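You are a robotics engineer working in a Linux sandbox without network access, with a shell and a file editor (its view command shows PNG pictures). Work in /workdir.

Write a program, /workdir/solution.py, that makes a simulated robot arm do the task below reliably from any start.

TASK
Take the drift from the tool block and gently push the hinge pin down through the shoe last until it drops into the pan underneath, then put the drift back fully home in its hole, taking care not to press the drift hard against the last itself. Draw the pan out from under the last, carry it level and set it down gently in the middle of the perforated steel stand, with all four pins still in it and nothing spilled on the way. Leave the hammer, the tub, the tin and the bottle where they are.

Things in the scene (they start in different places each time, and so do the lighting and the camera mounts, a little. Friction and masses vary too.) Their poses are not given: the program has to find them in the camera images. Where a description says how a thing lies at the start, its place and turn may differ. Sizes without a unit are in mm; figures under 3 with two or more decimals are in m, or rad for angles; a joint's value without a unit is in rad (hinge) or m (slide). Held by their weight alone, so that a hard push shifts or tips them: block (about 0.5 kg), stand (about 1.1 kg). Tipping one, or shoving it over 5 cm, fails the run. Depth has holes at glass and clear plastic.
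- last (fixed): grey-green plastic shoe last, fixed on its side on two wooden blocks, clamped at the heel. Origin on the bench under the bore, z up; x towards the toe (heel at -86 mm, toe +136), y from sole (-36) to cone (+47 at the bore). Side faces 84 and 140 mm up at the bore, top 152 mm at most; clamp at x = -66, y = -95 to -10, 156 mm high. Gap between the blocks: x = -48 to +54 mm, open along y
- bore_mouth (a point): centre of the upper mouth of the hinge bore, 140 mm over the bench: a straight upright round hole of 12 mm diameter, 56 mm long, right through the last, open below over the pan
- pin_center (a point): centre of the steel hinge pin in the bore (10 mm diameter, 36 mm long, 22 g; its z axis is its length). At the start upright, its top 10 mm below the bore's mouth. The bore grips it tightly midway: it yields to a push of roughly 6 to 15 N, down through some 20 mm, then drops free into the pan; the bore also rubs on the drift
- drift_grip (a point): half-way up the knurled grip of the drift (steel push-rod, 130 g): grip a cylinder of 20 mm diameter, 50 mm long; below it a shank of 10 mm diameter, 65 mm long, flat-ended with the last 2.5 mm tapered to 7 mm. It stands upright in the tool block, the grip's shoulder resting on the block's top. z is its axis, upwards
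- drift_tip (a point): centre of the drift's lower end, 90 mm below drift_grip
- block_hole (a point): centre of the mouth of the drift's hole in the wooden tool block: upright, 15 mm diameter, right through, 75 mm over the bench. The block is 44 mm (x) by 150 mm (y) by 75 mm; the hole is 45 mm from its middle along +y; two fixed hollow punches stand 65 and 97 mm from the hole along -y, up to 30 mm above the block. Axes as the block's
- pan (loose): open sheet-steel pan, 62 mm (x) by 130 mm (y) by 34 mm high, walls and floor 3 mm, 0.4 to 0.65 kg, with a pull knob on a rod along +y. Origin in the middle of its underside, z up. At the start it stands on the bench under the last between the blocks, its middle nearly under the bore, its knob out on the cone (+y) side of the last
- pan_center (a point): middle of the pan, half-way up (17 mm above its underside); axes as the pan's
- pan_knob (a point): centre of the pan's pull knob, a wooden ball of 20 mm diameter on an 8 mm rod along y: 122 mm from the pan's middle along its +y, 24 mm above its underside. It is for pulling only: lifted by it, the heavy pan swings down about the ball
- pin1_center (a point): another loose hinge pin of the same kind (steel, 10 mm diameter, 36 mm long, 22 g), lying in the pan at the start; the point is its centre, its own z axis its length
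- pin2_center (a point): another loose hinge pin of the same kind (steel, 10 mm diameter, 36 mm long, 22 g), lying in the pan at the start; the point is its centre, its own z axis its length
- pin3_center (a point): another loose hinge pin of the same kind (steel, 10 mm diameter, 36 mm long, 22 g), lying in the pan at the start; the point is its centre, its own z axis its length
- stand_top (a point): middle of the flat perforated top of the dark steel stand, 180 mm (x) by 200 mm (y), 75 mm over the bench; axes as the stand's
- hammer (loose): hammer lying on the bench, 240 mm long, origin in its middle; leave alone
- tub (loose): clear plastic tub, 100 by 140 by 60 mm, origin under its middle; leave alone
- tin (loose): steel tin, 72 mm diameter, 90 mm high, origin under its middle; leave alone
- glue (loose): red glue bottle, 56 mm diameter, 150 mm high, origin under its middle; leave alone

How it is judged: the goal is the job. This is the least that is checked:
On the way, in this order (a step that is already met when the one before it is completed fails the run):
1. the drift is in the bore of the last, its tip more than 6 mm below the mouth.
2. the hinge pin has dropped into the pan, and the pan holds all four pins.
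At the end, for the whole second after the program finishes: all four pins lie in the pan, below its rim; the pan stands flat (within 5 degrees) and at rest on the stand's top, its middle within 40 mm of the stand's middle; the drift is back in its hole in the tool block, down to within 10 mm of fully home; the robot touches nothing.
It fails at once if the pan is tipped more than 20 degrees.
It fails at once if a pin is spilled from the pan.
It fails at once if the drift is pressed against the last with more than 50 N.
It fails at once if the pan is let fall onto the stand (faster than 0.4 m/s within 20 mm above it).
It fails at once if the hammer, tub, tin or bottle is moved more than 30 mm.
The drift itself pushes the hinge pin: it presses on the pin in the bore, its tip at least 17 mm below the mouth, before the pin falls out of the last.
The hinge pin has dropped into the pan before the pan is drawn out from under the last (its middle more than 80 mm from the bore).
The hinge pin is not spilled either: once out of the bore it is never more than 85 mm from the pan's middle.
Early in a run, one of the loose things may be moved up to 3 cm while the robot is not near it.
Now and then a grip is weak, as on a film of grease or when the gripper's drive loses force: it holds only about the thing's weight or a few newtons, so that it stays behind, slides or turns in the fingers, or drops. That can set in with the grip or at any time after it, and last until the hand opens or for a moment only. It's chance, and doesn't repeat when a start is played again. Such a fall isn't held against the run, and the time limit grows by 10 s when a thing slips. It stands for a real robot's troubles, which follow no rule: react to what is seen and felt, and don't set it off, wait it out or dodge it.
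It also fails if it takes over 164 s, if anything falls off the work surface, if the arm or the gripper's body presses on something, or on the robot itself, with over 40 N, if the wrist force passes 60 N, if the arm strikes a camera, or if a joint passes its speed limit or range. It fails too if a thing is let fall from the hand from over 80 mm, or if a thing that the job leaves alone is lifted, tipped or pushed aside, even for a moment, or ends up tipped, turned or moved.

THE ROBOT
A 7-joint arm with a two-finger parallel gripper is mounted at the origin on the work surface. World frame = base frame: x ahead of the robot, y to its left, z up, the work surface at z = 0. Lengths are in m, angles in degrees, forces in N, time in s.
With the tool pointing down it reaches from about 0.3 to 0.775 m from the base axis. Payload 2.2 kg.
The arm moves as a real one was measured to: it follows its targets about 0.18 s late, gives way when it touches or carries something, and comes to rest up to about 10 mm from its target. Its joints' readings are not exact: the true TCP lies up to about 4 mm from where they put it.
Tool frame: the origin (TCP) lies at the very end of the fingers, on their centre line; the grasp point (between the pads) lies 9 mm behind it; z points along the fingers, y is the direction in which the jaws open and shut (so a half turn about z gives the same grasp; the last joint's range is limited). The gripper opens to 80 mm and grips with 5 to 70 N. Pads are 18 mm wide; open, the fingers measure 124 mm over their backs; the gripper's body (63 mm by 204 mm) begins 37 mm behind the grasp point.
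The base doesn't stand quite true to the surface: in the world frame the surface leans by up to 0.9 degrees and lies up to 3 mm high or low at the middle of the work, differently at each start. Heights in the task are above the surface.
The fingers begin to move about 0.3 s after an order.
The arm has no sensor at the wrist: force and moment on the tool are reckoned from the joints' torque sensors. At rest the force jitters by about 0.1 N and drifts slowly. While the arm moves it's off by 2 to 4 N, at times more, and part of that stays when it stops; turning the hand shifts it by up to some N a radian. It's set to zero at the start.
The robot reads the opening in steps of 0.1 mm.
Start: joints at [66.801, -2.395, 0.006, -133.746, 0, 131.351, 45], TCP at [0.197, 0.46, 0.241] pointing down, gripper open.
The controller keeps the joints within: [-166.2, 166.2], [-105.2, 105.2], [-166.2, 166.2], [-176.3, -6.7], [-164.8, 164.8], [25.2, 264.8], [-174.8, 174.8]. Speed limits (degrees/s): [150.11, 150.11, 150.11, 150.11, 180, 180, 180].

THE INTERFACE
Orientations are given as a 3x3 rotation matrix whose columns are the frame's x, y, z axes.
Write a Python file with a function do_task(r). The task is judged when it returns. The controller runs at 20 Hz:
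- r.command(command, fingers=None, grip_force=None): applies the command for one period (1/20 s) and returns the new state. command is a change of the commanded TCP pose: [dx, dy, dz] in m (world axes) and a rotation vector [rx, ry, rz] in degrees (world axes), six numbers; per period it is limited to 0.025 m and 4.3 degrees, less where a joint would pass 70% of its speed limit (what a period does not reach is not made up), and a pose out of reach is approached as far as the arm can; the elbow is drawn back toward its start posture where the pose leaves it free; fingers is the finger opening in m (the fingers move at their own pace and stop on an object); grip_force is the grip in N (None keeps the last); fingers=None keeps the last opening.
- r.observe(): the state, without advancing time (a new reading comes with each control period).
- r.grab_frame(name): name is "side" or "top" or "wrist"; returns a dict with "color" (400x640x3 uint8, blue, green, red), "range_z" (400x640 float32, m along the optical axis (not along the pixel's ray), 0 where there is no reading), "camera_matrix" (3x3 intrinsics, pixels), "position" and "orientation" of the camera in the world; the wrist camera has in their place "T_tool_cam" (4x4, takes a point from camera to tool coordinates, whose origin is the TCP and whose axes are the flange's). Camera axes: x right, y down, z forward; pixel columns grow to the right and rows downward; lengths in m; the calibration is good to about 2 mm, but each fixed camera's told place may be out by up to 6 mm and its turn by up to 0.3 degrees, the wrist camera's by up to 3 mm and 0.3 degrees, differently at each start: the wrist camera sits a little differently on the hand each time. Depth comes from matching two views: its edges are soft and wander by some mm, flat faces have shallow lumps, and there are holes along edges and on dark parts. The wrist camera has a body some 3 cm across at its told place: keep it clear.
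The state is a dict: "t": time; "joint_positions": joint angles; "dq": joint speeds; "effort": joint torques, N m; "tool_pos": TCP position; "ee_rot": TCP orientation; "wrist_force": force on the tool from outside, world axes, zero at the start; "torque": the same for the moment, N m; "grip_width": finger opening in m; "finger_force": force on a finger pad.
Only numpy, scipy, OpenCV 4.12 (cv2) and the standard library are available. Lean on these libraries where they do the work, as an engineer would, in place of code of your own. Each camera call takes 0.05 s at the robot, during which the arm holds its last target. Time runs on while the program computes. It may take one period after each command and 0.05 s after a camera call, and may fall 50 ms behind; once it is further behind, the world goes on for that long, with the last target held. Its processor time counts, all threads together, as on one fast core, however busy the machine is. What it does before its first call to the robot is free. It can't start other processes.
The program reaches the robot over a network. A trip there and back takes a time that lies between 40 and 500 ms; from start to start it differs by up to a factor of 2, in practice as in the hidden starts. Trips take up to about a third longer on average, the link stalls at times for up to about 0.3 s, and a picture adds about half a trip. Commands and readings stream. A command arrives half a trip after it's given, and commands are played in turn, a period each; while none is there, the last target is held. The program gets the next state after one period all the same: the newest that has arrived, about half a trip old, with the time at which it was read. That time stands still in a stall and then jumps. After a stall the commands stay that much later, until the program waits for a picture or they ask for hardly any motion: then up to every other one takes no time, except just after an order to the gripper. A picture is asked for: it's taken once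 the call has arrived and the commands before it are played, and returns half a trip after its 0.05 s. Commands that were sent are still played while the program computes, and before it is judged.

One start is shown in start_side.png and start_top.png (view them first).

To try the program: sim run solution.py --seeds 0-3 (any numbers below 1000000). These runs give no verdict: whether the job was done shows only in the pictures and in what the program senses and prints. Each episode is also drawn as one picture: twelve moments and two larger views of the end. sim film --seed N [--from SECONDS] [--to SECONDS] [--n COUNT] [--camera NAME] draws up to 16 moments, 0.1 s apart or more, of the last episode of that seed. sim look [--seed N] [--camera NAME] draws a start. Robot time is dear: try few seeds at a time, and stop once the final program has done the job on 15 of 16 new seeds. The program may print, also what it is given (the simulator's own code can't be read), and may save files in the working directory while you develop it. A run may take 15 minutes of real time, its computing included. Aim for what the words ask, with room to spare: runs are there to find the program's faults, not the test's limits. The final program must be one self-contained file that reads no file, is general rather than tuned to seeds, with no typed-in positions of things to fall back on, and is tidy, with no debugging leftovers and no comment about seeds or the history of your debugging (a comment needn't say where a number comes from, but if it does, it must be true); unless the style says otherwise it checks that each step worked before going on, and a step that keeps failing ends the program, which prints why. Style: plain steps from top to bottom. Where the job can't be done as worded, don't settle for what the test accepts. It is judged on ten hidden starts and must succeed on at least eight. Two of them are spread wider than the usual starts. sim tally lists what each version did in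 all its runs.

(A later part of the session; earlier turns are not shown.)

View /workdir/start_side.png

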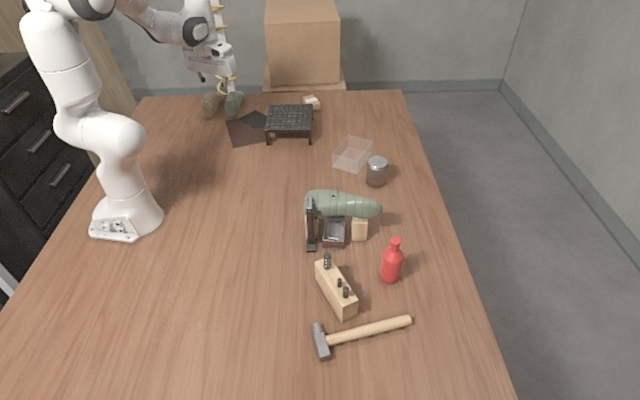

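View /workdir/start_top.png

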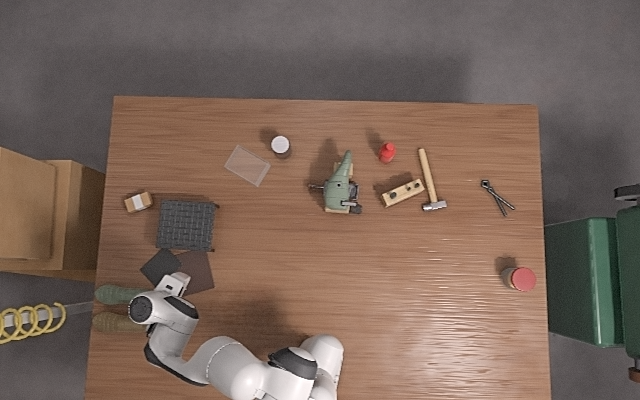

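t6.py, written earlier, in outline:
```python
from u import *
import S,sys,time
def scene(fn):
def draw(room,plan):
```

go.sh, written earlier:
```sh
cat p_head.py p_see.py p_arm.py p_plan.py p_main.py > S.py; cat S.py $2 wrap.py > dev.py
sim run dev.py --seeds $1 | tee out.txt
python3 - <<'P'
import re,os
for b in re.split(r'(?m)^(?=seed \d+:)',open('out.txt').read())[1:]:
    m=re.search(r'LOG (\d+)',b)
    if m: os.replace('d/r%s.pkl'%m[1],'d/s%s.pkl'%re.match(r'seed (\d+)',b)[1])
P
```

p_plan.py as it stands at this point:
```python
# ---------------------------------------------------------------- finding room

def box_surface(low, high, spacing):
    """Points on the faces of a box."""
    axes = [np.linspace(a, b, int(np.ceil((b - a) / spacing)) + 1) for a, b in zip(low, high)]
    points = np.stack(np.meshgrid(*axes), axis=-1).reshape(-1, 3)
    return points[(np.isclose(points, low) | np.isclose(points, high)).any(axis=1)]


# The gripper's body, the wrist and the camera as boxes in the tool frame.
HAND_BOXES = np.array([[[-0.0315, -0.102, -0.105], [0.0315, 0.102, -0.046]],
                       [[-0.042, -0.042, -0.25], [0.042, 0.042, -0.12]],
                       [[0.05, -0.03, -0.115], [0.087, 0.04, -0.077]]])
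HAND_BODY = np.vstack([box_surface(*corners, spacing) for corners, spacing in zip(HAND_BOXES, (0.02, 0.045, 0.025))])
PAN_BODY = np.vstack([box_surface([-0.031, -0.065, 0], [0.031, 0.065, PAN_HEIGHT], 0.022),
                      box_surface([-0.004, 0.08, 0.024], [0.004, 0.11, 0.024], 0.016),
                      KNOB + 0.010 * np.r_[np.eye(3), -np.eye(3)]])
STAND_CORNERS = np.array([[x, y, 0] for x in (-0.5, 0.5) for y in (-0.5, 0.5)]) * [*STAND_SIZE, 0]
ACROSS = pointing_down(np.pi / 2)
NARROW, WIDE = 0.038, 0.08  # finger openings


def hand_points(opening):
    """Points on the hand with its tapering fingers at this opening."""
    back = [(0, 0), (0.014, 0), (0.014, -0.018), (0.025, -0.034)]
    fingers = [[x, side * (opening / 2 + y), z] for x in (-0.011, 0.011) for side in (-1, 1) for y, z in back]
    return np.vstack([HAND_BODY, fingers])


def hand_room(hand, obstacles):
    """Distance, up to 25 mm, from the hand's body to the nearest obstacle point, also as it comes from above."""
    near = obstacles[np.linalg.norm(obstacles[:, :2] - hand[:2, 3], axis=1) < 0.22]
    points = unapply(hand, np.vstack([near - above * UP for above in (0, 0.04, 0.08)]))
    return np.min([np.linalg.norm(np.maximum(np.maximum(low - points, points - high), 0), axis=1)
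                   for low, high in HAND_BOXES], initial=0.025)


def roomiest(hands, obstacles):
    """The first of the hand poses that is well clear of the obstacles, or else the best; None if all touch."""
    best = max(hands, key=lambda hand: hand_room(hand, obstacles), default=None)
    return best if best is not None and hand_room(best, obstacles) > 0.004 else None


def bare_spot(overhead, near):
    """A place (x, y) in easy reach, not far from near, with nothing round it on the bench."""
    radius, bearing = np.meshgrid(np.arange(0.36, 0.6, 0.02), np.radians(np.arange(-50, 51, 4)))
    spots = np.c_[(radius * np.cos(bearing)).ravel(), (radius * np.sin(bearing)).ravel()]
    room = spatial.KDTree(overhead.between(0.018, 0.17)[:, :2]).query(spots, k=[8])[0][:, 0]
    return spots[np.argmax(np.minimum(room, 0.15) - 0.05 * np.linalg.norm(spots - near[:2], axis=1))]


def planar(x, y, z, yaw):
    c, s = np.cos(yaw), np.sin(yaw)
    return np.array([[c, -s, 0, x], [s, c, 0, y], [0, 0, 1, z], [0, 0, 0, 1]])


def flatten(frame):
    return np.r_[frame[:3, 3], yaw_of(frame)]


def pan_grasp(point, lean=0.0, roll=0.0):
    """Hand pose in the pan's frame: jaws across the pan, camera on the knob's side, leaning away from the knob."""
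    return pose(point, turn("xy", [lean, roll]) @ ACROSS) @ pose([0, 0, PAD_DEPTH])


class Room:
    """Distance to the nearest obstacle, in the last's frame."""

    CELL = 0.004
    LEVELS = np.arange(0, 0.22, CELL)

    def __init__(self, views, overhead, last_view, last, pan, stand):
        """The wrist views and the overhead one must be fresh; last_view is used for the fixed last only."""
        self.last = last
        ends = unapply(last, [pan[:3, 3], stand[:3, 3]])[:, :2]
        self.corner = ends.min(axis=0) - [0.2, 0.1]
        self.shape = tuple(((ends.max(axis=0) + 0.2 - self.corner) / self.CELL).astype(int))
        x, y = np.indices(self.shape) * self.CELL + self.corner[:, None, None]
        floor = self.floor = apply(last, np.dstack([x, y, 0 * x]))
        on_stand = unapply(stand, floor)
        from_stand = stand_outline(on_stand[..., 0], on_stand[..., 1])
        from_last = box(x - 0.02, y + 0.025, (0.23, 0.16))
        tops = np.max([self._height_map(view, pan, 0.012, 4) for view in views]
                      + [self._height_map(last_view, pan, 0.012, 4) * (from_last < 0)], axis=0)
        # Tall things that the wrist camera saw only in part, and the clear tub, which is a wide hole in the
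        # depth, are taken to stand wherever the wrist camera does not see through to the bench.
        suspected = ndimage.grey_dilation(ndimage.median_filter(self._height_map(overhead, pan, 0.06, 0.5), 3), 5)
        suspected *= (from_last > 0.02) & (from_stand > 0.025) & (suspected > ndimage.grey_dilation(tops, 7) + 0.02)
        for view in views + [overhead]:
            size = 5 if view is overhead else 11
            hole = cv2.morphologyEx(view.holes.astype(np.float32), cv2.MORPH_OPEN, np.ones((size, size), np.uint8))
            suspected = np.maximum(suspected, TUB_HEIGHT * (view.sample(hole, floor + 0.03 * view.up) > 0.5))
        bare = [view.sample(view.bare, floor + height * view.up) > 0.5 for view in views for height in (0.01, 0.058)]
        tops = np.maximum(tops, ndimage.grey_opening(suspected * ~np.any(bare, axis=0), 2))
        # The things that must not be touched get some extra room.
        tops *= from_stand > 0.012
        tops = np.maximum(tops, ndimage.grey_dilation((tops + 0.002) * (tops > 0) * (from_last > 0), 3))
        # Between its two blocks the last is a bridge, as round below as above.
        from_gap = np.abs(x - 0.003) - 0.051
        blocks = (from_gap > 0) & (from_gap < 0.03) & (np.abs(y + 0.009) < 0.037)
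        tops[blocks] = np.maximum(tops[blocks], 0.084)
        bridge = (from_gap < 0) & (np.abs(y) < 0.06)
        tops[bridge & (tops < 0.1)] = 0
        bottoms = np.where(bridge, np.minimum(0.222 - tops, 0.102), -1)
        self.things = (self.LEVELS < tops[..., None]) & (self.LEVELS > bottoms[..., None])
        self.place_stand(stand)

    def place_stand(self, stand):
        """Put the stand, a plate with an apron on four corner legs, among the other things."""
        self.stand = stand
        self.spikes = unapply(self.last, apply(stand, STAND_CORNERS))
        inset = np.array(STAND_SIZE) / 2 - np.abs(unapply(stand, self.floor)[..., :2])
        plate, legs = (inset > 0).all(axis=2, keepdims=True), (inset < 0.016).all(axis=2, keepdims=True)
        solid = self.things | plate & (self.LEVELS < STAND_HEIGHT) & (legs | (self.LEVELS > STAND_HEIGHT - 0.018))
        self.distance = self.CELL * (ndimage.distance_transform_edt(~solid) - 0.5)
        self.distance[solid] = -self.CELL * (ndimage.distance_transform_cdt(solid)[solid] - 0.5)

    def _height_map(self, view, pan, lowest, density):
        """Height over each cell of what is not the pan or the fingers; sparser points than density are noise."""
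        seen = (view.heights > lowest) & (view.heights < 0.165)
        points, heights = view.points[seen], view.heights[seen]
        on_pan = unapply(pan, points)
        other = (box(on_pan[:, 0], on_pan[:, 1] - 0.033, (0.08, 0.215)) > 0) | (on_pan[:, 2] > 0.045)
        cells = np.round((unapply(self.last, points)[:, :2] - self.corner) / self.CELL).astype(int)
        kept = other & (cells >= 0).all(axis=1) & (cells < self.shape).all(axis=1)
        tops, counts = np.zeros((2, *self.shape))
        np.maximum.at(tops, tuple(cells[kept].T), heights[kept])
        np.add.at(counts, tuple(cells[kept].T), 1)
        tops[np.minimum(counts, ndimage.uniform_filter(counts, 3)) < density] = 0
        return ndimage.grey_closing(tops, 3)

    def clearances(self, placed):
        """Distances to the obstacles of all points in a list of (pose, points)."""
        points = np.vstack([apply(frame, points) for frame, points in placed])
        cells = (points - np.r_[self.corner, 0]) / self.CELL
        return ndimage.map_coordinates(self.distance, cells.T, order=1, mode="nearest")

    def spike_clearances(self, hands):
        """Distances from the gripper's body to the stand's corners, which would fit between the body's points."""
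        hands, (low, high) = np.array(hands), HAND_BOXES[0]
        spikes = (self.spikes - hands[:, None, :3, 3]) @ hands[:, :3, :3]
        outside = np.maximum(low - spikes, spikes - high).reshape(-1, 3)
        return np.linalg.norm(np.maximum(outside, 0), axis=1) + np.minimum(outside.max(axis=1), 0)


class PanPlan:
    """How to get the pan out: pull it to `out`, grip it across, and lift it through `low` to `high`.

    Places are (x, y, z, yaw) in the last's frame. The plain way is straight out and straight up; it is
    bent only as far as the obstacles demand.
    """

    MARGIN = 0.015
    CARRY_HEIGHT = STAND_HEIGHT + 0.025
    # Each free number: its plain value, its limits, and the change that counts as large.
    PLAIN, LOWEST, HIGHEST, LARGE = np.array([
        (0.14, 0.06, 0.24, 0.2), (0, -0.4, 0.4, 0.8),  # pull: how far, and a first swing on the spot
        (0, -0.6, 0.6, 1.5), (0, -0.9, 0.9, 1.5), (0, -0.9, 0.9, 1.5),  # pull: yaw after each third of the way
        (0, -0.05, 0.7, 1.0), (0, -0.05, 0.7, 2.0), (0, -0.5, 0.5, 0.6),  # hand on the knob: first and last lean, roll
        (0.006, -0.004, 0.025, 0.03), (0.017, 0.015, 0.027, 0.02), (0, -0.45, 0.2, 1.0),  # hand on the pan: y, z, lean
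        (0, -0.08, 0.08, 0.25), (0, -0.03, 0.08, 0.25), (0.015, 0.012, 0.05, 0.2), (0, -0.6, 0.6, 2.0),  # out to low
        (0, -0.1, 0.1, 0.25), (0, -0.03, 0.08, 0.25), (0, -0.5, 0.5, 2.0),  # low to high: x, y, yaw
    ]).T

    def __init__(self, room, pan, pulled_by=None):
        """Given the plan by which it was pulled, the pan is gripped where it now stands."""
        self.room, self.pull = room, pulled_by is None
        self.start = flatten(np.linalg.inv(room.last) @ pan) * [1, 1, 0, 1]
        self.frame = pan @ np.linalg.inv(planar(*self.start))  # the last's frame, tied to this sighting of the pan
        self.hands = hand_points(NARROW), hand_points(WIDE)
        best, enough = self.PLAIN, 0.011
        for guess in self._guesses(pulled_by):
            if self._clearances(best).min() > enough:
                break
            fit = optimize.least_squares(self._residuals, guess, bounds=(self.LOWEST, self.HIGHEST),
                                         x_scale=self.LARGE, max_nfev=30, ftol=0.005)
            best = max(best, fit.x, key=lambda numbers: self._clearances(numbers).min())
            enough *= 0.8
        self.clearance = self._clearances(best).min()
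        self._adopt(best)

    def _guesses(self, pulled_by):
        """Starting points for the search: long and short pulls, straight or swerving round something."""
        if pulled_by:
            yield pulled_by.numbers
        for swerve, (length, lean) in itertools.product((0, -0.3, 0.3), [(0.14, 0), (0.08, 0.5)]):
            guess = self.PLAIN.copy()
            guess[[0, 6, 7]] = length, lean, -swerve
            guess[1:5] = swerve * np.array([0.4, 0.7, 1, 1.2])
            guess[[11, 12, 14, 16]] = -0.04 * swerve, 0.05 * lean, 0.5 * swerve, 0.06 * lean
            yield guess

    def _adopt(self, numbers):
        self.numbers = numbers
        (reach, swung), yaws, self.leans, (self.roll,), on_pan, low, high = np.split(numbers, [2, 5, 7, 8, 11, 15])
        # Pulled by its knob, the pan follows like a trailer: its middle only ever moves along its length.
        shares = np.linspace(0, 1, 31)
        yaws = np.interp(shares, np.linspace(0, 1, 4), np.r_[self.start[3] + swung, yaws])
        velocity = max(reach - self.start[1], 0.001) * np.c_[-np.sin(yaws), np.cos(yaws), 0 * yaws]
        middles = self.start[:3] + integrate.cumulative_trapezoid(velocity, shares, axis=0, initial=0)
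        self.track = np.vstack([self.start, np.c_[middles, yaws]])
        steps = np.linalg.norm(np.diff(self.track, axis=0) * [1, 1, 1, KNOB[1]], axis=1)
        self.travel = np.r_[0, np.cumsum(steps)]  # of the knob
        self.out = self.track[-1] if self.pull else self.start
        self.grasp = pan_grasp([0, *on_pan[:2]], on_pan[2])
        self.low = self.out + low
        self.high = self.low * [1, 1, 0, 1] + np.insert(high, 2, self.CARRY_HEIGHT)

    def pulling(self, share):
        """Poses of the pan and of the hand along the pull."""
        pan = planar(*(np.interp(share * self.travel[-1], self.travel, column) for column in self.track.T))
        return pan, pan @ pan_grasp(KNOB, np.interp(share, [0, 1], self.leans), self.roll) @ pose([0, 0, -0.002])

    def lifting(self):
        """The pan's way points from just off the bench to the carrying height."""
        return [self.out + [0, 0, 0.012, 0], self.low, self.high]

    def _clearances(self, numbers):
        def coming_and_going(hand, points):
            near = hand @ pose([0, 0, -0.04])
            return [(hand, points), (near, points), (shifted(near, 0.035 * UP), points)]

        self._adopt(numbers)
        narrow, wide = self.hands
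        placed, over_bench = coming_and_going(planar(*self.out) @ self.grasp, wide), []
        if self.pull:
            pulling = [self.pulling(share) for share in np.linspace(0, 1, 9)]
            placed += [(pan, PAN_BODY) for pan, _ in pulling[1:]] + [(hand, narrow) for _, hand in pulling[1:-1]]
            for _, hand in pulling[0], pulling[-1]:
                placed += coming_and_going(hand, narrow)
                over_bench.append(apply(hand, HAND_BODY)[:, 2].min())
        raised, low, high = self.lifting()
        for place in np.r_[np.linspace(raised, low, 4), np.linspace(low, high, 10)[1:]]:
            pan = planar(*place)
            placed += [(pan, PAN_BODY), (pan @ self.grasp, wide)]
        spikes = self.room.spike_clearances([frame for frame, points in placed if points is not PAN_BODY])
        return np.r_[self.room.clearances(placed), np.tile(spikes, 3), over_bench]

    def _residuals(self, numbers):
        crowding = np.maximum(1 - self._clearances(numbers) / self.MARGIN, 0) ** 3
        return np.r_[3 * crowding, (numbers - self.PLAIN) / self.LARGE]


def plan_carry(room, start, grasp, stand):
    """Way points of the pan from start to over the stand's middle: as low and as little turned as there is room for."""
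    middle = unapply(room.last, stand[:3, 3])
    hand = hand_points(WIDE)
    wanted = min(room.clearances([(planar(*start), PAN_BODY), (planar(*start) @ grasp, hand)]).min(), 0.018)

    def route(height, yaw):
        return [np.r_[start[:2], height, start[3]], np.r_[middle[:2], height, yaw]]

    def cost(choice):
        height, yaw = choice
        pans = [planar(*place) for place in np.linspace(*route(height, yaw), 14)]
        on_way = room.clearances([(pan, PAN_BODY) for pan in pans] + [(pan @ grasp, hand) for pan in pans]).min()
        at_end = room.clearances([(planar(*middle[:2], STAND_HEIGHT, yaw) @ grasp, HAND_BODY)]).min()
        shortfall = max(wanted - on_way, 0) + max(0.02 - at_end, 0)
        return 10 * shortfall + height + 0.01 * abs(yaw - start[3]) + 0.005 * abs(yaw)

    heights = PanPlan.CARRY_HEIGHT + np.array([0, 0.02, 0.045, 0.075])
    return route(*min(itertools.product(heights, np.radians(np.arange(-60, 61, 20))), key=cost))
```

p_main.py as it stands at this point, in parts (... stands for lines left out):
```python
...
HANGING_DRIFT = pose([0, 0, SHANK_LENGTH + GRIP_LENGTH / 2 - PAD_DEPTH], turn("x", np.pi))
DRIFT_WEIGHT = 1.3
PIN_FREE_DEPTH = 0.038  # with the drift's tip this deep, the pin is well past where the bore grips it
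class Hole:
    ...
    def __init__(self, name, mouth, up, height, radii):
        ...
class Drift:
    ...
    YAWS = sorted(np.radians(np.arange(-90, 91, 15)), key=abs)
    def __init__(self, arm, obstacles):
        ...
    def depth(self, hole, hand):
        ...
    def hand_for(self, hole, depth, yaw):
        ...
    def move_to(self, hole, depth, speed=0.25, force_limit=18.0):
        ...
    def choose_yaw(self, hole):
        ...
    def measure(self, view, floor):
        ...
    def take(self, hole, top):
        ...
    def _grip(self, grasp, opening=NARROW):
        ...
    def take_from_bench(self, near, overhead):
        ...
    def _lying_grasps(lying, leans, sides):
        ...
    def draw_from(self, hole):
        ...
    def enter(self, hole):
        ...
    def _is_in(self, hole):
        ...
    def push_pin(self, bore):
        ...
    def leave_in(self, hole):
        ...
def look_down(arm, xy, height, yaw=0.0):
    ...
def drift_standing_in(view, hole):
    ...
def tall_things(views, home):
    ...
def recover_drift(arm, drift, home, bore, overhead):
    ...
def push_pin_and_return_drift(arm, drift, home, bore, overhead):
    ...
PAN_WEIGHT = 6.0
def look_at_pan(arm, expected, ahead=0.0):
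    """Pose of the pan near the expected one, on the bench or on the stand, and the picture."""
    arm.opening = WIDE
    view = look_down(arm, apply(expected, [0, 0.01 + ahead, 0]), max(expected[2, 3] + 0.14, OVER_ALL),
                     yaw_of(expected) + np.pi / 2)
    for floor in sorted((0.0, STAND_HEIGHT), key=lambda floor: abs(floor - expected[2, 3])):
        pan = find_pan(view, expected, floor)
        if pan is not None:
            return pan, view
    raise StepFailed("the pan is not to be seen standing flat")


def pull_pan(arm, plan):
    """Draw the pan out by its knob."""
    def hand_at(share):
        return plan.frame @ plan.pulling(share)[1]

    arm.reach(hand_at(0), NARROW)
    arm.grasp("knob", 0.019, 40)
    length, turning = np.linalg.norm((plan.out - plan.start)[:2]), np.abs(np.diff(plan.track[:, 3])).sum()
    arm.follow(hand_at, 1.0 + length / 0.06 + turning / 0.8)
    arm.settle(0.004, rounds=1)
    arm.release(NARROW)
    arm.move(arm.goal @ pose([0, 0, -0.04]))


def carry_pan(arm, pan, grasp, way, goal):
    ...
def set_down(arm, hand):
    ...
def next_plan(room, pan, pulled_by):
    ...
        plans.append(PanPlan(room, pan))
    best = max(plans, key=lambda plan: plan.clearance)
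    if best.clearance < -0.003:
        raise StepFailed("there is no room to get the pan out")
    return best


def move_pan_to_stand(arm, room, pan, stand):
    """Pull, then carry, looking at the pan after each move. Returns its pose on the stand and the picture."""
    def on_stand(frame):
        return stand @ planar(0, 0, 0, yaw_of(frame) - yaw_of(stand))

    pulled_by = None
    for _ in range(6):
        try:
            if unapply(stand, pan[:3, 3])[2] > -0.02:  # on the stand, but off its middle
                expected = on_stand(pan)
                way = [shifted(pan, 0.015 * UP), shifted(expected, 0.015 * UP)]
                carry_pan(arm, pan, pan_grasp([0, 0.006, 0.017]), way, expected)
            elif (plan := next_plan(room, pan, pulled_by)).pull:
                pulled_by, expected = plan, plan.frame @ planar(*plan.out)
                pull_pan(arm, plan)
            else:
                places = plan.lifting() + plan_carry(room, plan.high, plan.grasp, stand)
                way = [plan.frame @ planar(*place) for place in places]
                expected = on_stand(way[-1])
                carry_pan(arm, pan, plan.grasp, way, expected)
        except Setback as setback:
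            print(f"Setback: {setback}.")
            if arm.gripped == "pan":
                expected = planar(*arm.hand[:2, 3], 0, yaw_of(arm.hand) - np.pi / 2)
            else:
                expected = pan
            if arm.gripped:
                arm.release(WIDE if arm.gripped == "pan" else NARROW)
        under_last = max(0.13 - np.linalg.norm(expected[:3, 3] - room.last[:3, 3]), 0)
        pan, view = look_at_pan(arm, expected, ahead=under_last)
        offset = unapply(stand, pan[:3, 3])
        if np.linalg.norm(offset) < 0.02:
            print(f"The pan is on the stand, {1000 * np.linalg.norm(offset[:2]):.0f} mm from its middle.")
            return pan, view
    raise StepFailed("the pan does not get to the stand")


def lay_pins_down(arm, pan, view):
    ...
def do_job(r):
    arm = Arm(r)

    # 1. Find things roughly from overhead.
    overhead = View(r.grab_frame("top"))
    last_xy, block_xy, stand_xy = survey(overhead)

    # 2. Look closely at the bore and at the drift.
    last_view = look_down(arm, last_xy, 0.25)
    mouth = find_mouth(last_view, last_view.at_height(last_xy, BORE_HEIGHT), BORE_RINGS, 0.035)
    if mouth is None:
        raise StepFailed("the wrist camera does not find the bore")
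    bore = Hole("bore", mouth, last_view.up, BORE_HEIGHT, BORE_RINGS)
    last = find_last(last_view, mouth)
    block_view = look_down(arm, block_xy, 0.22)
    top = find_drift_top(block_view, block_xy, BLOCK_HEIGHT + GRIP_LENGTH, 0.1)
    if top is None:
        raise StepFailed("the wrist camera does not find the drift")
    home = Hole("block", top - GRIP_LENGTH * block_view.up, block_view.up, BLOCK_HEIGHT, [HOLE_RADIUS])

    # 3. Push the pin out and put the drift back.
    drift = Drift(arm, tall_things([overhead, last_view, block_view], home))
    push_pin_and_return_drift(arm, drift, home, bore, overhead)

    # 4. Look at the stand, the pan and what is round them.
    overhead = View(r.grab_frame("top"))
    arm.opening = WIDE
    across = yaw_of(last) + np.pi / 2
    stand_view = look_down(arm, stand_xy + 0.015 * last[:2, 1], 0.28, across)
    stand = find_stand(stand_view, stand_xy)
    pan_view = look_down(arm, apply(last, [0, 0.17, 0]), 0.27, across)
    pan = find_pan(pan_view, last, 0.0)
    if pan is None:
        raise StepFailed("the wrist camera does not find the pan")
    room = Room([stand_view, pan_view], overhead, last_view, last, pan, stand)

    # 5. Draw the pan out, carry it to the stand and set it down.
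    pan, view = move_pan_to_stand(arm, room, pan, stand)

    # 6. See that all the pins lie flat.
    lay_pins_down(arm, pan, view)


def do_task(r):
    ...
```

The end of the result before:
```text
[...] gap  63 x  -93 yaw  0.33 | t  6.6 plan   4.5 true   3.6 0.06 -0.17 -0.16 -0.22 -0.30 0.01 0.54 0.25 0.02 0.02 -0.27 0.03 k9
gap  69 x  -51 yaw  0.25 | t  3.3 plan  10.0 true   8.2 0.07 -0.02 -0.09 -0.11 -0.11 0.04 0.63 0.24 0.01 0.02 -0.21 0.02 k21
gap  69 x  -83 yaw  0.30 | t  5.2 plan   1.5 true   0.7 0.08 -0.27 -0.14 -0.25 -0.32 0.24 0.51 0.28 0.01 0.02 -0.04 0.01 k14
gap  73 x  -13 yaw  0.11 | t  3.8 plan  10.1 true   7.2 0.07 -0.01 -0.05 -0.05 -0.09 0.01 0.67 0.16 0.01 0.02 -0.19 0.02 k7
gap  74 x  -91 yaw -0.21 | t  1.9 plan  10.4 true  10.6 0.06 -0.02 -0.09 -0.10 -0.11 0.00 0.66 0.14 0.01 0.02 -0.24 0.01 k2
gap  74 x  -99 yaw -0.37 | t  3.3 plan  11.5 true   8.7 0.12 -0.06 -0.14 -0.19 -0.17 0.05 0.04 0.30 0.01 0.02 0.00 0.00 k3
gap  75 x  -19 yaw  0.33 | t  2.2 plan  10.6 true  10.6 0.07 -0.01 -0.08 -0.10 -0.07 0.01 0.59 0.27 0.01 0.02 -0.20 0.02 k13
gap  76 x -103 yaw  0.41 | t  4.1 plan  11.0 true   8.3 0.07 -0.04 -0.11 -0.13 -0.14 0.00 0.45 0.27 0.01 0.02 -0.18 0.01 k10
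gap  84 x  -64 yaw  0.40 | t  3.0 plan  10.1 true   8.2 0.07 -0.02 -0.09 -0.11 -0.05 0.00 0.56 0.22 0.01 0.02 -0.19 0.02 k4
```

```bash
cd /workdir && cat > t13.py <<'E'
from t6 import *
for n in "s18 s28 s27 s22 s3 s100 s101 s102 s103 s104 s105 s13 s16 s33 s206".split():
    d=pickle.load(open(f'd/{n}.pkl','rb'));room,pan,stand,pv=scene(f'd/{n}.pkl')
    f=[f for f in d['fr'] if f['name']=='wrist' and 's' in f][-1];v=S.View(f,S.pose(f['s']['tool_pos'],f['s']['ee_rot']))
    o=[]
    for hi in (.083,.115):
        t=time.time();xy,yaw,sc=S.match_outline(v.between(.067,hi,stand[:3,3],.19),S.stand_outline,.135,.003,S.all_yaws(180))
        o+=[((xy-stand[:2,3])*1e3).round(),round(np.degrees(yaw-S.yaw_of(stand))),round(float(sc),2),round(time.time()-t,2)]
    P=S.PanPlan(room,pan)
    print(n,*o,'|',round(P.clearance*1e3,1),P.numbers[:8].round(2))
E
OMP_NUM_THREADS=1 python3 t13.py
```

```text
s18 [-1.  2.] 0 0.9 0.53 [-1.  2.] 0 0.95 0.53 | 6.0 [ 0.17  0.03  0.16  0.43  0.76  0.19  0.24 -0.42]
s28 [-2.  1.] -1 0.9 0.58 [-2.  1.] -1 0.94 0.59 | 10.9 [ 0.09 -0.01 -0.05 -0.06 -0.03  0.    0.52  0.13]
s27 [-2.  0.] -1 0.87 0.52 [-2.  0.] -1 0.93 0.54 | 11.5 [ 0.14  0.    0.02  0.03  0.07  0.    0.09 -0.12]
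s22 [-5.  2.] 0 0.9 0.59 [-5.  2.] 0 0.95 0.59 | 14.7 [0.14 0.   0.   0.   0.   0.   0.   0.  ]
s3 [-5.  5.] 0 0.86 0.56 [-5.  3.] 0 0.93 0.56 | 10.7 [ 0.09 -0.01 -0.04 -0.04 -0.02 -0.    0.45 -0.01]
s100 [-6.  2.] 0 0.87 0.5 [-6.  2.] 0 0.93 0.5 | 12.8 [ 0.14 -0.   -0.02 -0.   -0.02 -0.    0.03  0.  ]
s101 [-4.  3.] 0 0.9 0.53 [-4.  3.] 0 0.93 0.53 | 6.2 [ 0.11  0.05  0.01  0.04 -0.12 -0.05 -0.01 -0.21]
s102 [1. 2.] 0 0.87 0.55 [1. 2.] 0 0.92 0.55 | 17.1 [0.14 0.   0.   0.   0.   0.   0.   0.  ]
s103 [-4.  2.] 0 0.9 0.52 [-4.  2.] 0 0.94 0.6 | 11.3 [0.14 0.   0.   0.   0.   0.   0.   0.  ]
s104 [-4.  3.] -1 0.88 0.52 [-4.  3.] -1 0.92 0.54 | 18.3 [0.14 0.   0.   0.   0.   0.   0.   0.  ]
s105 [-3. -1.] 0 0.9 0.51 [-3. -1.] 0 0.95 0.5 | 6.0 [ 0.17 -0.01  0.28  0.49  0.57  0.12  0.   -0.44]
s13 [-4.  2.] 0 0.88 0.51 [-4.  2.] 0 0.94 0.52 | 12.4 [ 0.13  0.01  0.07  0.14  0.13  0.    0.03 -0.01]
s16 [-4.  2.] 1 0.9 0.53 [-4.  2.] 1 0.94 0.53 | 17.3 [0.14 0.   0.   0.   0.   0.   0.   0.  ]
s33 [-4.  1.] 0 0.88 0.53 [-4.  1.] 0 0.94 0.56 | 12.3 [ 0.1  -0.   -0.01 -0.01 -0.   -0.    0.21 -0.  ]
s206 [-5.  2.] 0 0.86 0.53 [-5.  2.] 0 0.91 0.53 | 6.1 [ 0.14  0.04  0.18  0.29  0.51 -0.   -0.   -0.5 ]
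```

```bash
cd /workdir && python3 - <<'E'
s=open('p_plan.py').read()
def rep(a,b):
    global s
    assert s.count(a)==1,a
    s=s.replace(a,b)
rep('''        for guess in self._guesses(pulled_by):
''','''        for guess in sorted(self._guesses(pulled_by), key=lambda numbers: np.linalg.norm(self._residuals(numbers))):
''')
rep("enough *= 0.8\n","enough *= 0.85\n")
open('p_plan.py','w').write(s)

s=open('p_main.py').read()
rep('''    length, turning = np.linalg.norm((plan.out - plan.start)[:2]), np.abs(np.diff(plan.track[:, 3])).sum()
    arm.follow(hand_at, 1.0 + length / 0.06 + turning / 0.8)
''','''    turning = np.abs(np.diff(plan.track[:, 3])).sum()
    arm.follow(hand_at, 1.0 + plan.travel[-1] / 0.06 + turning / 0.8)
''')
rep('''def pull_pan(arm, plan):''','''def look_at_stand(arm, near, last):
    """Pose of the stand, and a picture that also shows what is round it."""
    arm.opening = WIDE
    view = look_down(arm, near[:2] + 0.015 * last[:2, 1], 0.28, yaw_of(last) + np.pi / 2)
    return find_stand(view, near), view


def pull_pan(arm, plan):''')
rep('''def move_pan_to_stand(arm, room, pan, stand):''','''def move_pan_to_stand(arm, room, pan):''')
rep('''        return stand @ planar(0, 0, 0, yaw_of(frame) - yaw_of(stand))
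''','''        return room.stand @ planar(0, 0, 0, yaw_of(frame) - yaw_of(room.stand))
''')
rep('''            if unapply(stand, pan[:3, 3])[2] > -0.02:  # on the stand, but off its middle
''','''            if pan[2, 3] > STAND_HEIGHT / 2:  # on the stand, but off its middle
''')
rep('''                pull_pan(arm, plan)
''','''                pull_pan(arm, plan)
                if plan.clearance < 0.008 and plan.nears_stand:  # the hand may have brushed the stand
                    room.place_stand(look_at_stand(arm, room.stand[:3, 3], room.last)[0])
'''.replace(" and plan.nears_stand",""))
rep("plan_carry(room, plan.high, plan.grasp, stand)","plan_carry(room, plan.high, plan.grasp)")
rep('''        offset = unapply(stand, pan[:3, 3])
''','''        if pan[2, 3] > STAND_HEIGHT / 2:
            room.place_stand(find_stand(view, room.stand[:3, 3]))
        offset = unapply(room.stand, pan[:3, 3])
''')
rep('''    arm.opening = WIDE
    across = yaw_of(last) + np.pi / 2
    stand_view = look_down(arm, stand_xy + 0.015 * last[:2, 1], 0.28, across)
    stand = find_stand(stand_view, stand_xy)
    pan_view = look_down(arm, apply(last, [0, 0.17, 0]), 0.27, across)
''','''    stand, stand_view = look_at_stand(arm, stand_xy, last)
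    pan_view = look_down(arm, apply(last, [0, 0.17, 0]), 0.27, yaw_of(last) + np.pi / 2)
''')
rep("move_pan_to_stand(arm, room, pan, stand)","move_pan_to_stand(arm, room, pan)")
open('p_main.py','w').write(s)
s=open('p_plan.py').read()
rep("def plan_carry(room, start, grasp, stand):","def plan_carry(room, start, grasp):")
rep("middle = unapply(room.last, stand[:3, 3])","middle = unapply(room.last, room.stand[:3, 3])")
open('p_plan.py','w').write(s)
E
cat p_head.py p_see.py p_arm.py p_plan.py p_main.py > S.py; export OMP_NUM_THREADS=1 OPENBLAS_NUM_THREADS=1; python3 t13.py | sed 's/ .*|/ /'; python3 t11.py S | cut -c1-100
```

```text
s18  6.0 [ 0.17  0.03  0.16  0.43  0.76  0.19  0.24 -0.42]
s28  10.9 [ 0.09 -0.01 -0.05 -0.06 -0.03  0.    0.52  0.13]
s27  11.5 [ 0.13  0.01  0.03  0.04  0.07  0.    0.09 -0.11]
s22  14.7 [0.14 0.   0.   0.   0.   0.   0.   0.  ]
s3  11.0 [ 0.09 -0.01 -0.03 -0.04 -0.02 -0.    0.42 -0.01]
s100  12.8 [ 0.14 -0.   -0.02 -0.   -0.02 -0.    0.03  0.  ]
s101  9.5 [ 0.19  0.05  0.31  0.34  0.43  0.   -0.   -0.21]
s102  17.1 [0.14 0.   0.   0.   0.   0.   0.   0.  ]
s103  11.3 [0.14 0.   0.   0.   0.   0.   0.   0.  ]
s104  18.3 [0.14 0.   0.   0.   0.   0.   0.   0.  ]
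s105  6.0 [ 0.17 -0.01  0.28  0.49  0.57  0.12  0.   -0.44]
s13  12.7 [ 0.14  0.01  0.06  0.14  0.14 -0.   -0.01 -0.01]
s16  17.3 [0.14 0.   0.   0.   0.   0.   0.   0.  ]
s33  12.3 [ 0.1  -0.   -0.01 -0.01 -0.   -0.    0.21 -0.  ]
s206  6.1 [ 0.14  0.04  0.18  0.29  0.51 -0.   -0.   -0.5 ]
gap  26 x  -33 yaw -0.45 | t  6.3 plan  -1.4 true  -3.6 0.07 -0.28 -0.30 -0.30 -0.30 0.35 -0.05 0.32
gap  34 x  -74 yaw  0.06 | t  6.1 plan  -1.2 true   0.1 0.06 -0.30 -0.29 -0.32 -0.31 0.36 -0.04 0.32
gap  34 x -104 yaw -0.12 | t  1.6 plan   9.1 true   9.5 0.10 -0.13 -0.17 -0.20 -0.12 0.28 -0.05 0.40
gap  35 x  -70 yaw -0.20 | t  6.4 plan   2.9 true   5.9 0.09 -0.18 -0.22 -0.23 -0.22 0.30 -0.05 0.41
gap  36 x  -47 yaw  0.17 | t  5.6 plan  -6.0 true  -6.8 0.06 -0.29 -0.01 -0.29 -0.34 0.25 0.59 0.35 
gap  37 x   -6 yaw  0.01 | t  5.9 plan  -5.7 true  -7.5 0.06 -0.33 -0.04 -0.31 -0.31 0.11 0.66 0.30 
gap  39 x   -7 yaw -0.22 | t  8.3 plan  -4.8 true  -5.7 0.15 -0.00 0.58 0.84 0.64 0.19 -0.05 -0.50 -
gap  44 x  -10 yaw -0.07 | t  6.8 plan  -3.8 true  -7.0 0.06 -0.29 -0.03 -0.32 -0.32 0.05 0.65 0.25 
gap  44 x  -37 yaw -0.09 | t  5.5 plan  -4.2 true  -7.4 0.06 -0.33 -0.01 -0.29 -0.34 0.04 0.65 0.28 
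gap  47 x   -2 yaw -0.16 | t  6.1 plan  -2.7 true  -7.6 0.07 0.20 0.16 0.39 0.26 0.02 0.60 -0.36 0.0
gap  48 x  -24 yaw  0.17 | t  6.8 plan  -2.8 true  -5.5 0.06 -0.21 -0.06 -0.22 -0.25 0.18 0.59 0.33 
gap  50 x  -85 yaw  0.03 | t  6.6 plan   3.7 true   3.8 0.06 -0.20 -0.17 -0.28 -0.28 0.18 0.63 0.28 
gap  58 x  -25 yaw  0.27 | t  2.1 plan   8.6 true   6.9 0.06 -0.13 -0.13 -0.18 -0.16 0.08 0.58 0.29 
gap  60 x -109 yaw  0.31 | t  3.2 plan   7.2 true   6.3 0.06 -0.22 -0.09 -0.25 -0.26 0.04 0.53 0.29 
gap  63 x  -65 yaw -0.33 | t  0.7 plan  10.1 true  10.2 0.06 -0.10 -0.12 -0.17 -0.19 0.00 0.62 0.26 
gap  63 x  -93 yaw  0.33 | t  6.7 plan   4.5 true   3.6 0.06 -0.17 -0.16 -0.22 -0.30 0.01 0.54 0.25 
gap  69 x  -51 yaw  0.25 | t  0.9 plan   9.9 true   8.3 0.07 -0.01 -0.08 -0.09 -0.11 0.05 0.61 0.25 
gap  69 x  -83 yaw  0.30 | t  5.3 plan   1.5 true   0.7 0.08 -0.27 -0.14 -0.25 -0.32 0.24 0.51 0.28 
gap  73 x  -13 yaw  0.11 | t  0.7 plan  10.7 true   7.3 0.07 -0.03 -0.09 -0.12 -0.14 0.02 0.65 0.20 
gap  74 x  -91 yaw -0.21 | t  0.9 plan  10.4 true  10.4 0.07 -0.02 -0.09 -0.11 -0.11 0.00 0.65 0.19 
gap  74 x  -99 yaw -0.37 | t  1.3 plan  11.8 true  10.2 0.11 -0.08 -0.15 -0.20 -0.20 0.06 0.04 0.28 
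gap  75 x  -19 yaw  0.33 | t  0.6 plan  10.6 true   9.0 0.07 -0.06 -0.12 -0.15 -0.21 0.02 0.47 0.30 
gap  76 x -103 yaw  0.41 | t  0.9 plan  11.0 true   8.3 0.07 -0.04 -0.11 -0.13 -0.14 0.00 0.45 0.27 
gap  84 x  -64 yaw  0.40 | t  0.7 plan  11.0 true   8.4 0.08 -0.03 -0.10 -0.13 -0.18 0.00 0.41 0.26
```

```bash
cd /workdir && bash go.sh 213,316,308 | grep -v "measure\|settle\|find_mouth\|choose_yaw\|push_pin"; cat > h_c.py <<'E'

_fs=find_stand; _n=[]
def find_stand(v,near):
    _n.append(1); s=_fs(v,near)
    return shifted(s,np.array([0.02,0.03,0])) if len(_n)==1 else s
E
bash go.sh 208 h_c.py | grep -v "measure\|find_mouth\|choose_yaw\|push_pin"; sim tally | tail -2
python3 - <<'E'
import cv2,glob,numpy as np
T=[]
for s in (213,316,308,208):
    im=cv2.imread(sorted(glob.glob(f'pics/film_*_{s}.png'),key=lambda p:int(p.split('_')[1]))[-1])
    T.append(np.vstack([cv2.resize(im[675:,:600],(400,300)),cv2.resize(im[50:200,100:250],(400,400)),cv2.resize(im[500:650,1000:1150],(400,400))]))
cv2.imwrite('a.png',np.hstack(T))
E
```

View /workdir/a.png

```text
seed 213: ran (121.15 s, 10.86 s of it while the program computed)
  peaks (forces smoothed over 0.04 s; joint_speed as a share of its limit): {'wrist_N': 7.38, 'joint_speed': 0.41}
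  printed:
    [31.1] The hinge pin is pushed out.
    [50.4] The drift is back home.
    [57.9]    . __init__ [0.0028 0.007  0.     0.0559] -1.8 out [ 0.0219  0.0723  0.     -0.2879] [ 0.3282 -0.05  ] 0.32 low [ 0.0247  0.0857  0.0221 -0.3636] high [ 0.0546  0.143   0.1    -0.3216] [0.0091 0.018 ] -0.15
    [80.9]    . __init__ [ 0.0246  0.0712  0.     -0.2739] 9.2 out [ 0.0246  0.0712  0.     -0.2739] [ 0.0058 -0.    ] 0.0 low [ 0.0237  0.0857  0.0224 -0.3734] high [ 0.0574  0.1443  0.1    -0.2914] [0.0083 0.0178] -0.16
    [80.9]    . plan_carry [-0.0339  0.2846  0.1    -0.3491]
    [93.8] Setback: the grip on the pan gave way.
    [96.7]    . __init__ [ 0.0279  0.071   0.     -0.2738] 6.1 out [ 0.0279  0.071   0.     -0.2738] [ 0.0058 -0.    ] 0.0 low [ 0.0211  0.0856  0.0243 -0.4073] high [ 0.0662  0.148   0.1    -0.2137] [0.0063 0.0169] -0.19
    [96.7]    . plan_carry [-0.0339  0.2846  0.1     0.    ]
    [118.1] The pan is on the stand, 4 mm from its middle.
    [118.1] All pins lie below the rim; they cover as much of the floor as 4.2 pins.
    [118.1] Done.
    LOG 5681678475757
seed 316: ran (106.27 s, 5.08 s of it while the program computed)
  peaks (forces smoothed over 0.04 s; joint_speed as a share of its limit): {'wrist_N': 6.68, 'joint_speed': 0.29}
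  printed:
    [31.9] The hinge pin is pushed out.
    [50.4] The drift is back home.
    [58.1]    . __init__ [0.0009 0.0119 0.     0.0838] 10.5 out [ 0.0009  0.0737  0.     -0.0675] [0.    0.645] 0.0 low [ 0.0461  0.0906  0.022  -0.6533] high [ 0.079   0.145   0.1    -0.9497] [0.008  0.0092] -0.23
    [74.8]    . __init__ [ 0.0025  0.077   0.     -0.0812] 10.2 out [ 0.0025  0.077   0.     -0.0812] [0.     0.0217] 0.0 low [ 0.0454  0.0905  0.0224 -0.6442] high [ 0.0815  0.1447  0.1    -1.0112] [0.0074 0.0093] -0.22
    [74.8]    . plan_carry [ 0.0284  0.309   0.1    -1.0472]
    [96.5] The pan is on the stand, 4 mm from its middle.
    [103.8] All pins lie below the rim; they cover as much of the floor as 3.9 pins.
    [103.8] Done.
    LOG 5681837269317
seed 308: ran (112.63 s, 5.82 s of it while the program computed)
  peaks (forces smoothed over 0.04 s; joint_speed as a share of its limit): {'wrist_N': 7.56, 'joint_speed': 0.4}
  printed:
    [32.1] The hinge pin is pushed out.
    [49.3] The drift is back home.
    [56.9]    . __init__ [-0.001   0.0036  0.      0.014 ] 9.5 out [-0.0102  0.0768  0.      0.2801] [0.0947 0.5504] -0.21 low [-0.0409  0.1151  0.0435  0.8801] high [-0.0362  0.1446  0.1     0.96  ] [0.0173 0.0101] -0.28
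    [75.1]    . __init__ [-0.0105  0.0786  0.      0.2244] 10.3 out [-0.0105  0.0786  0.      0.2244] [0. 0.] 0.0 low [ 0.0076  0.1036  0.012  -0.1483] high [ 0.0079  0.1393  0.1    -0.3038] [0.0123 0.0087] -0.26
    [75.1]    . plan_carry [-0.1201  0.327   0.145  -0.3491]
    [101.2] The pan is on the stand, 2 mm from its middle.
    [110.0] All pins lie below the rim; they cover as much of the floor as 3.9 pins.
    [110.0] Done.
    LOG 5681758655910
seed 213 drawn, picture: /workdir/pics/film_90_213.png
seed 308 drawn, picture: /workdir/pics/film_90_308.png
seed 316 drawn, picture: /workdir/pics/film_90_316.png
3 run
seed 208: ran (129.99 s, 6.92 s of it while the program computed)
  peaks (forces smoothed over 0.04 s; joint_speed as a share of its limit): {'wrist_N': 9.2, 'joint_speed': 0.32}
  printed:
    [13.6]    . settle [ 0.2  0.1 -1. ]
    [22.4]    . settle [-0.4 -0.   0.9]
    [28.9] The hinge pin is pushed out.
    [39.6]    . settle [-0.5 -1.  -0.9]
    [47.7] The drift is back home.
    [55.7]    . __init__ [0.0047 0.0088 0.     0.0698] 9.5 out [0.0137 0.1526 0.     0.0504] [-0.      0.0947] 0.0 low [0.0137 0.1526 0.015  0.0504] high [0.0137 0.1526 0.1    0.0504] [0.006 0.008] -0.0
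    [60.2]    . settle [-0.6  0.1  0.1]
    [68.2]    . settle [-1.1 -0.1 -1.3]
    [72.6]    . __init__ [0.015  0.1547 0.     0.0225] 28.4 out [0.015  0.1547 0.     0.0225] [0. 0.] 0.0 low [0.015  0.1547 0.015  0.0225] high [0.015  0.1547 0.1    0.0225] [0.006 0.008] -0.0
    [72.6]    . plan_carry [-0.0073  0.4491  0.12    0.    ]
    [77.3]    . settle [-0.4 -1.  -0.4]
    [80.1]    . settle [-0.5 -1.5 -1.1]
    [84.9] Setback: the grip on the pan gave way.
    [87.3]    . __init__ [0.0204 0.1531 0.     0.0225] 29.8 out [0.0204 0.1531 0.     0.0225] [0. 0.] 0.0 low [0.0204 0.1531 0.015  0.0225] high [0.0204 0.1531 0.1    0.0225] [0.006 0.008] -0.0
    [87.3]    . plan_carry [-0.0073  0.4491  0.12    0.    ]
    [92.0]    . settle [ 0.1 -0.9 -0.7]
    [94.8]    . settle [-0.2 -0.9 -1.6]
    [115.2]    . settle [-1.5 -0.1 -1.7]
    [119.0]    . settle [-0.1  0.2 -0.3]
    [126.8] The pan is on the stand, 5 mm from its middle.
    [126.8] All pins lie below the rim; they cover as much of the floor as 4.2 pins.
    [126.8] Done.
    LOG 5890086251154
seed 208 drawn, picture: /workdir/pics/film_91_208.png
1 run
version 19, dev.py: 3 runs, on seeds 213,308,316; peak wrist force 8 N, highest fall 54 mm, largest shift of a thing to be left alone 0 mm
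version 20, dev.py: 1 runs, on seeds 208; peak wrist force 9 N, highest fall 52 mm, largest shift of a thing to be left alone 0 mm
```

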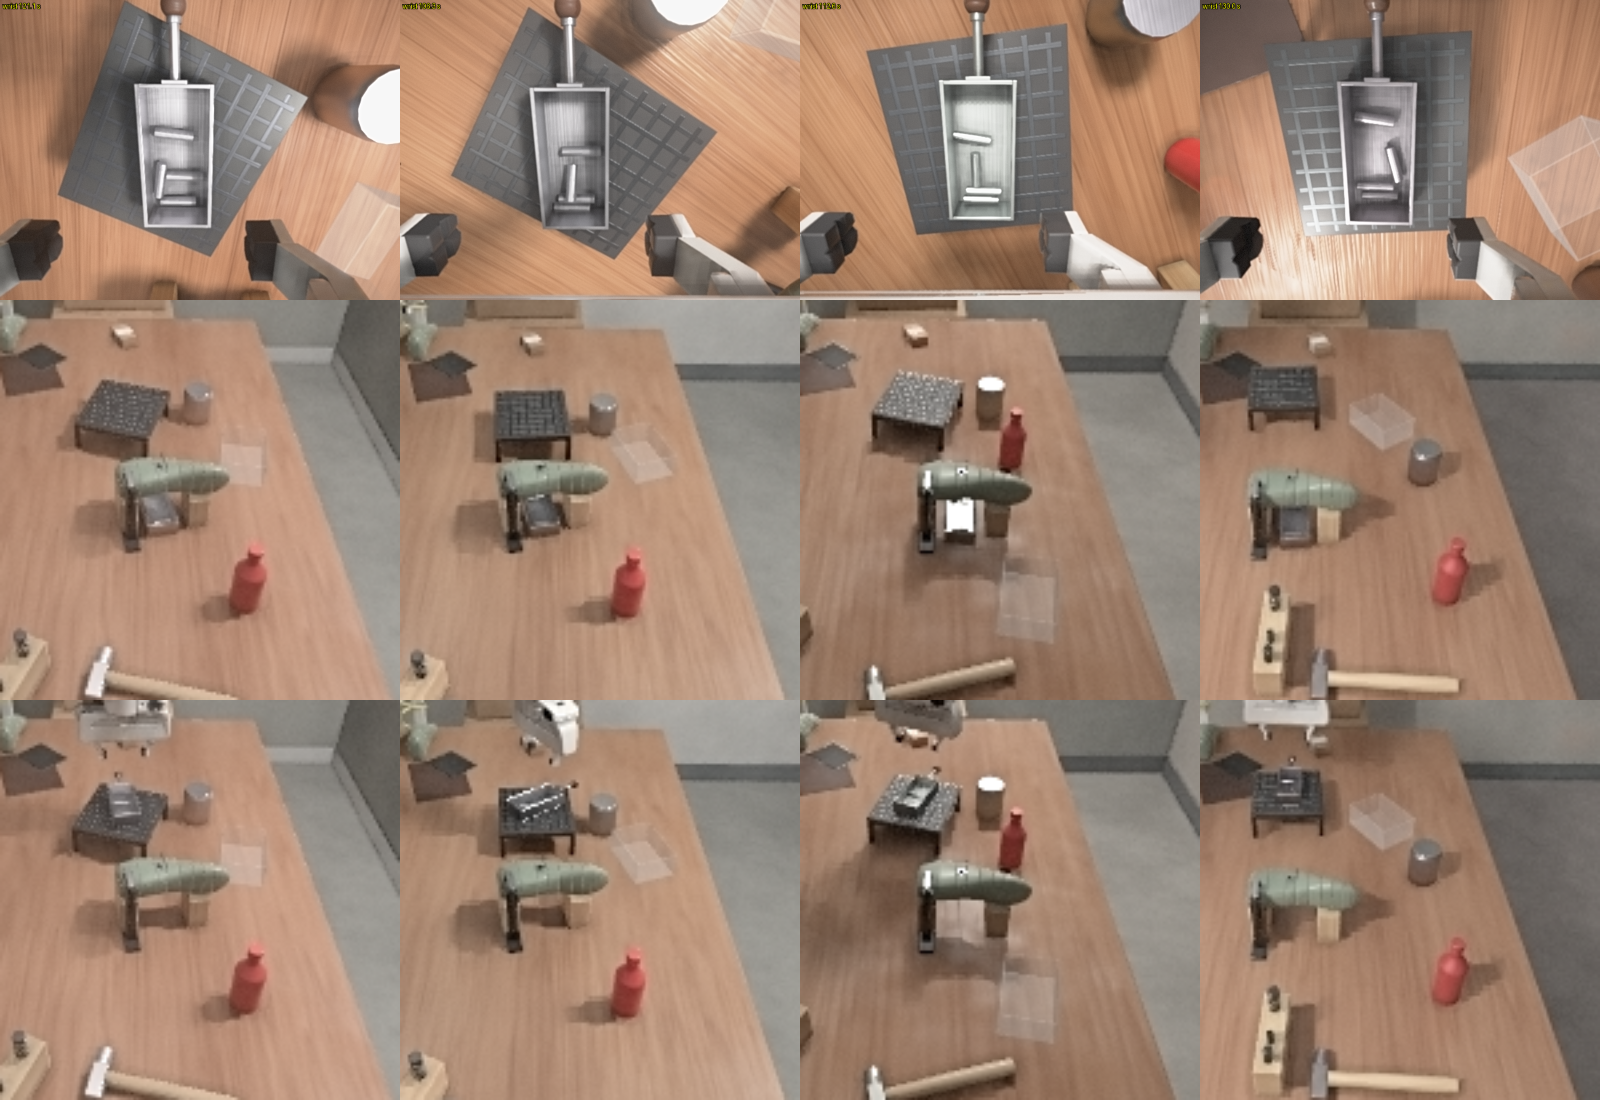

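```bash
cd /workdir && cat > t14.py <<'E'
from t6 import *
I=[]
for n,t0,t1 in (('s213',82,94),('s208',74,85)):
    d=pickle.load(open(f'd/{n}.pkl','rb'))
    L=[l[2] for l in d['log'] if t0<l[2]['t']<t1]
    print(n,[(round(s['t'],1),round(s['finger_force']),round(s['grip_width']*1e3,1),round(s['wrist_force'][2],1)) for s in L[::8]])
    F=[f for f in d['fr'] if f['name']=='wrist' and 's' in f and f['s']['t']>t0 and f['s']['grip_width']<.07]
    print([round(f['s']['t'],1) for f in F]); I.append(np.hstack([cv2.resize(f['color'],(480,300)) for f in F[:3]]))
cv2.imwrite('a.png',np.vstack(I))
E
python3 t14.py | sed 's/np.float64//g'
```

View /workdir/a.png

```text
s213 [(82.0, 0, 80.0, (0.4)), (82.4, 0, 80.0, (-0.5)), (82.8, 0, 80.0, (-0.4)), (83.2, 0, 80.0, (2.3)), (83.7, 0, 80.0, (-1.0)), (84.1, 0, 80.0, (0.4)), (84.5, 0, 80.0, (-0.3)), (84.9, 0, 80.0, (1.5)), (85.2, 0, 80.0, (1.1)), (85.6, 0, 80.0, (1.1)), (86.1, 0, 80.0, (1.0)), (86.5, 0, 80.0, (0.6)), (86.9, 0, 71.5, (0.4)), (87.3, 70, 61.6, (1.2)), (87.7, 70, 61.6, (1.1)), (88.1, 70, 61.6, (-5.9)), (88.4, 70, 61.6, (-6.9)), (88.9, 70, 61.5, (-5.9)), (89.9, 70, 61.5, (-6.1)), (90.3, 70, 61.5, (-6.2)), (90.7, 70, 61.5, (-5.2)), (91.1, 70, 61.5, (-4.5)), (91.5, 70, 61.5, (0.6)), (91.9, 70, 61.5, (3.1)), (92.3, 70, 61.5, (5.9)), (92.7, 70, 61.5, (5.9)), (93.1, 0, 75.5, (-1.1)), (93.5, 0, 80.0, (1.1)), (93.9, 0, 80.0, (1.3))]
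[89.9, 106.0, 109.1]
s208 [(74.0, 0, 80.0, (1.6)), (74.5, 0, 80.0, (2.0)), (74.8, 0, 80.0, (-0.1)), (75.2, 0, 80.0, (1.7)), (75.7, 0, 80.0, (2.6)), (76.0, 0, 80.0, (1.6)), (76.5, 0, 80.0, (1.4)), (76.9, 0, 80.0, (2.4)), (77.2, 0, 80.0, (-0.1)), (77.6, 0, 80.0, (-0.4)), (78.0, 0, 76.6, (-0.3)), (78.4, 70, 61.6, (-0.4)), (78.8, 70, 61.6, (-0.5)), (79.2, 59, 61.7, (-4.4)), (79.7, 70, 61.6, (-5.6)), (80.0, 70, 61.6, (-5.6)), (81.1, 70, 61.6, (-5.1)), (81.4, 70, 61.6, (-4.8)), (81.8, 70, 61.6, (-5.0)), (82.3, 70, 61.6, (0.1)), (82.7, 70, 61.6, (1.7)), (83.0, 70, 61.6, (5.3)), (83.4, 70, 61.6, (7.1)), (83.8, 70, 61.6, (7.1)), (84.3, 0, 79.7, (1.6)), (84.7, 0, 80.0, (1.6))]
[81.0, 95.7, 98.5, 120.0]
```

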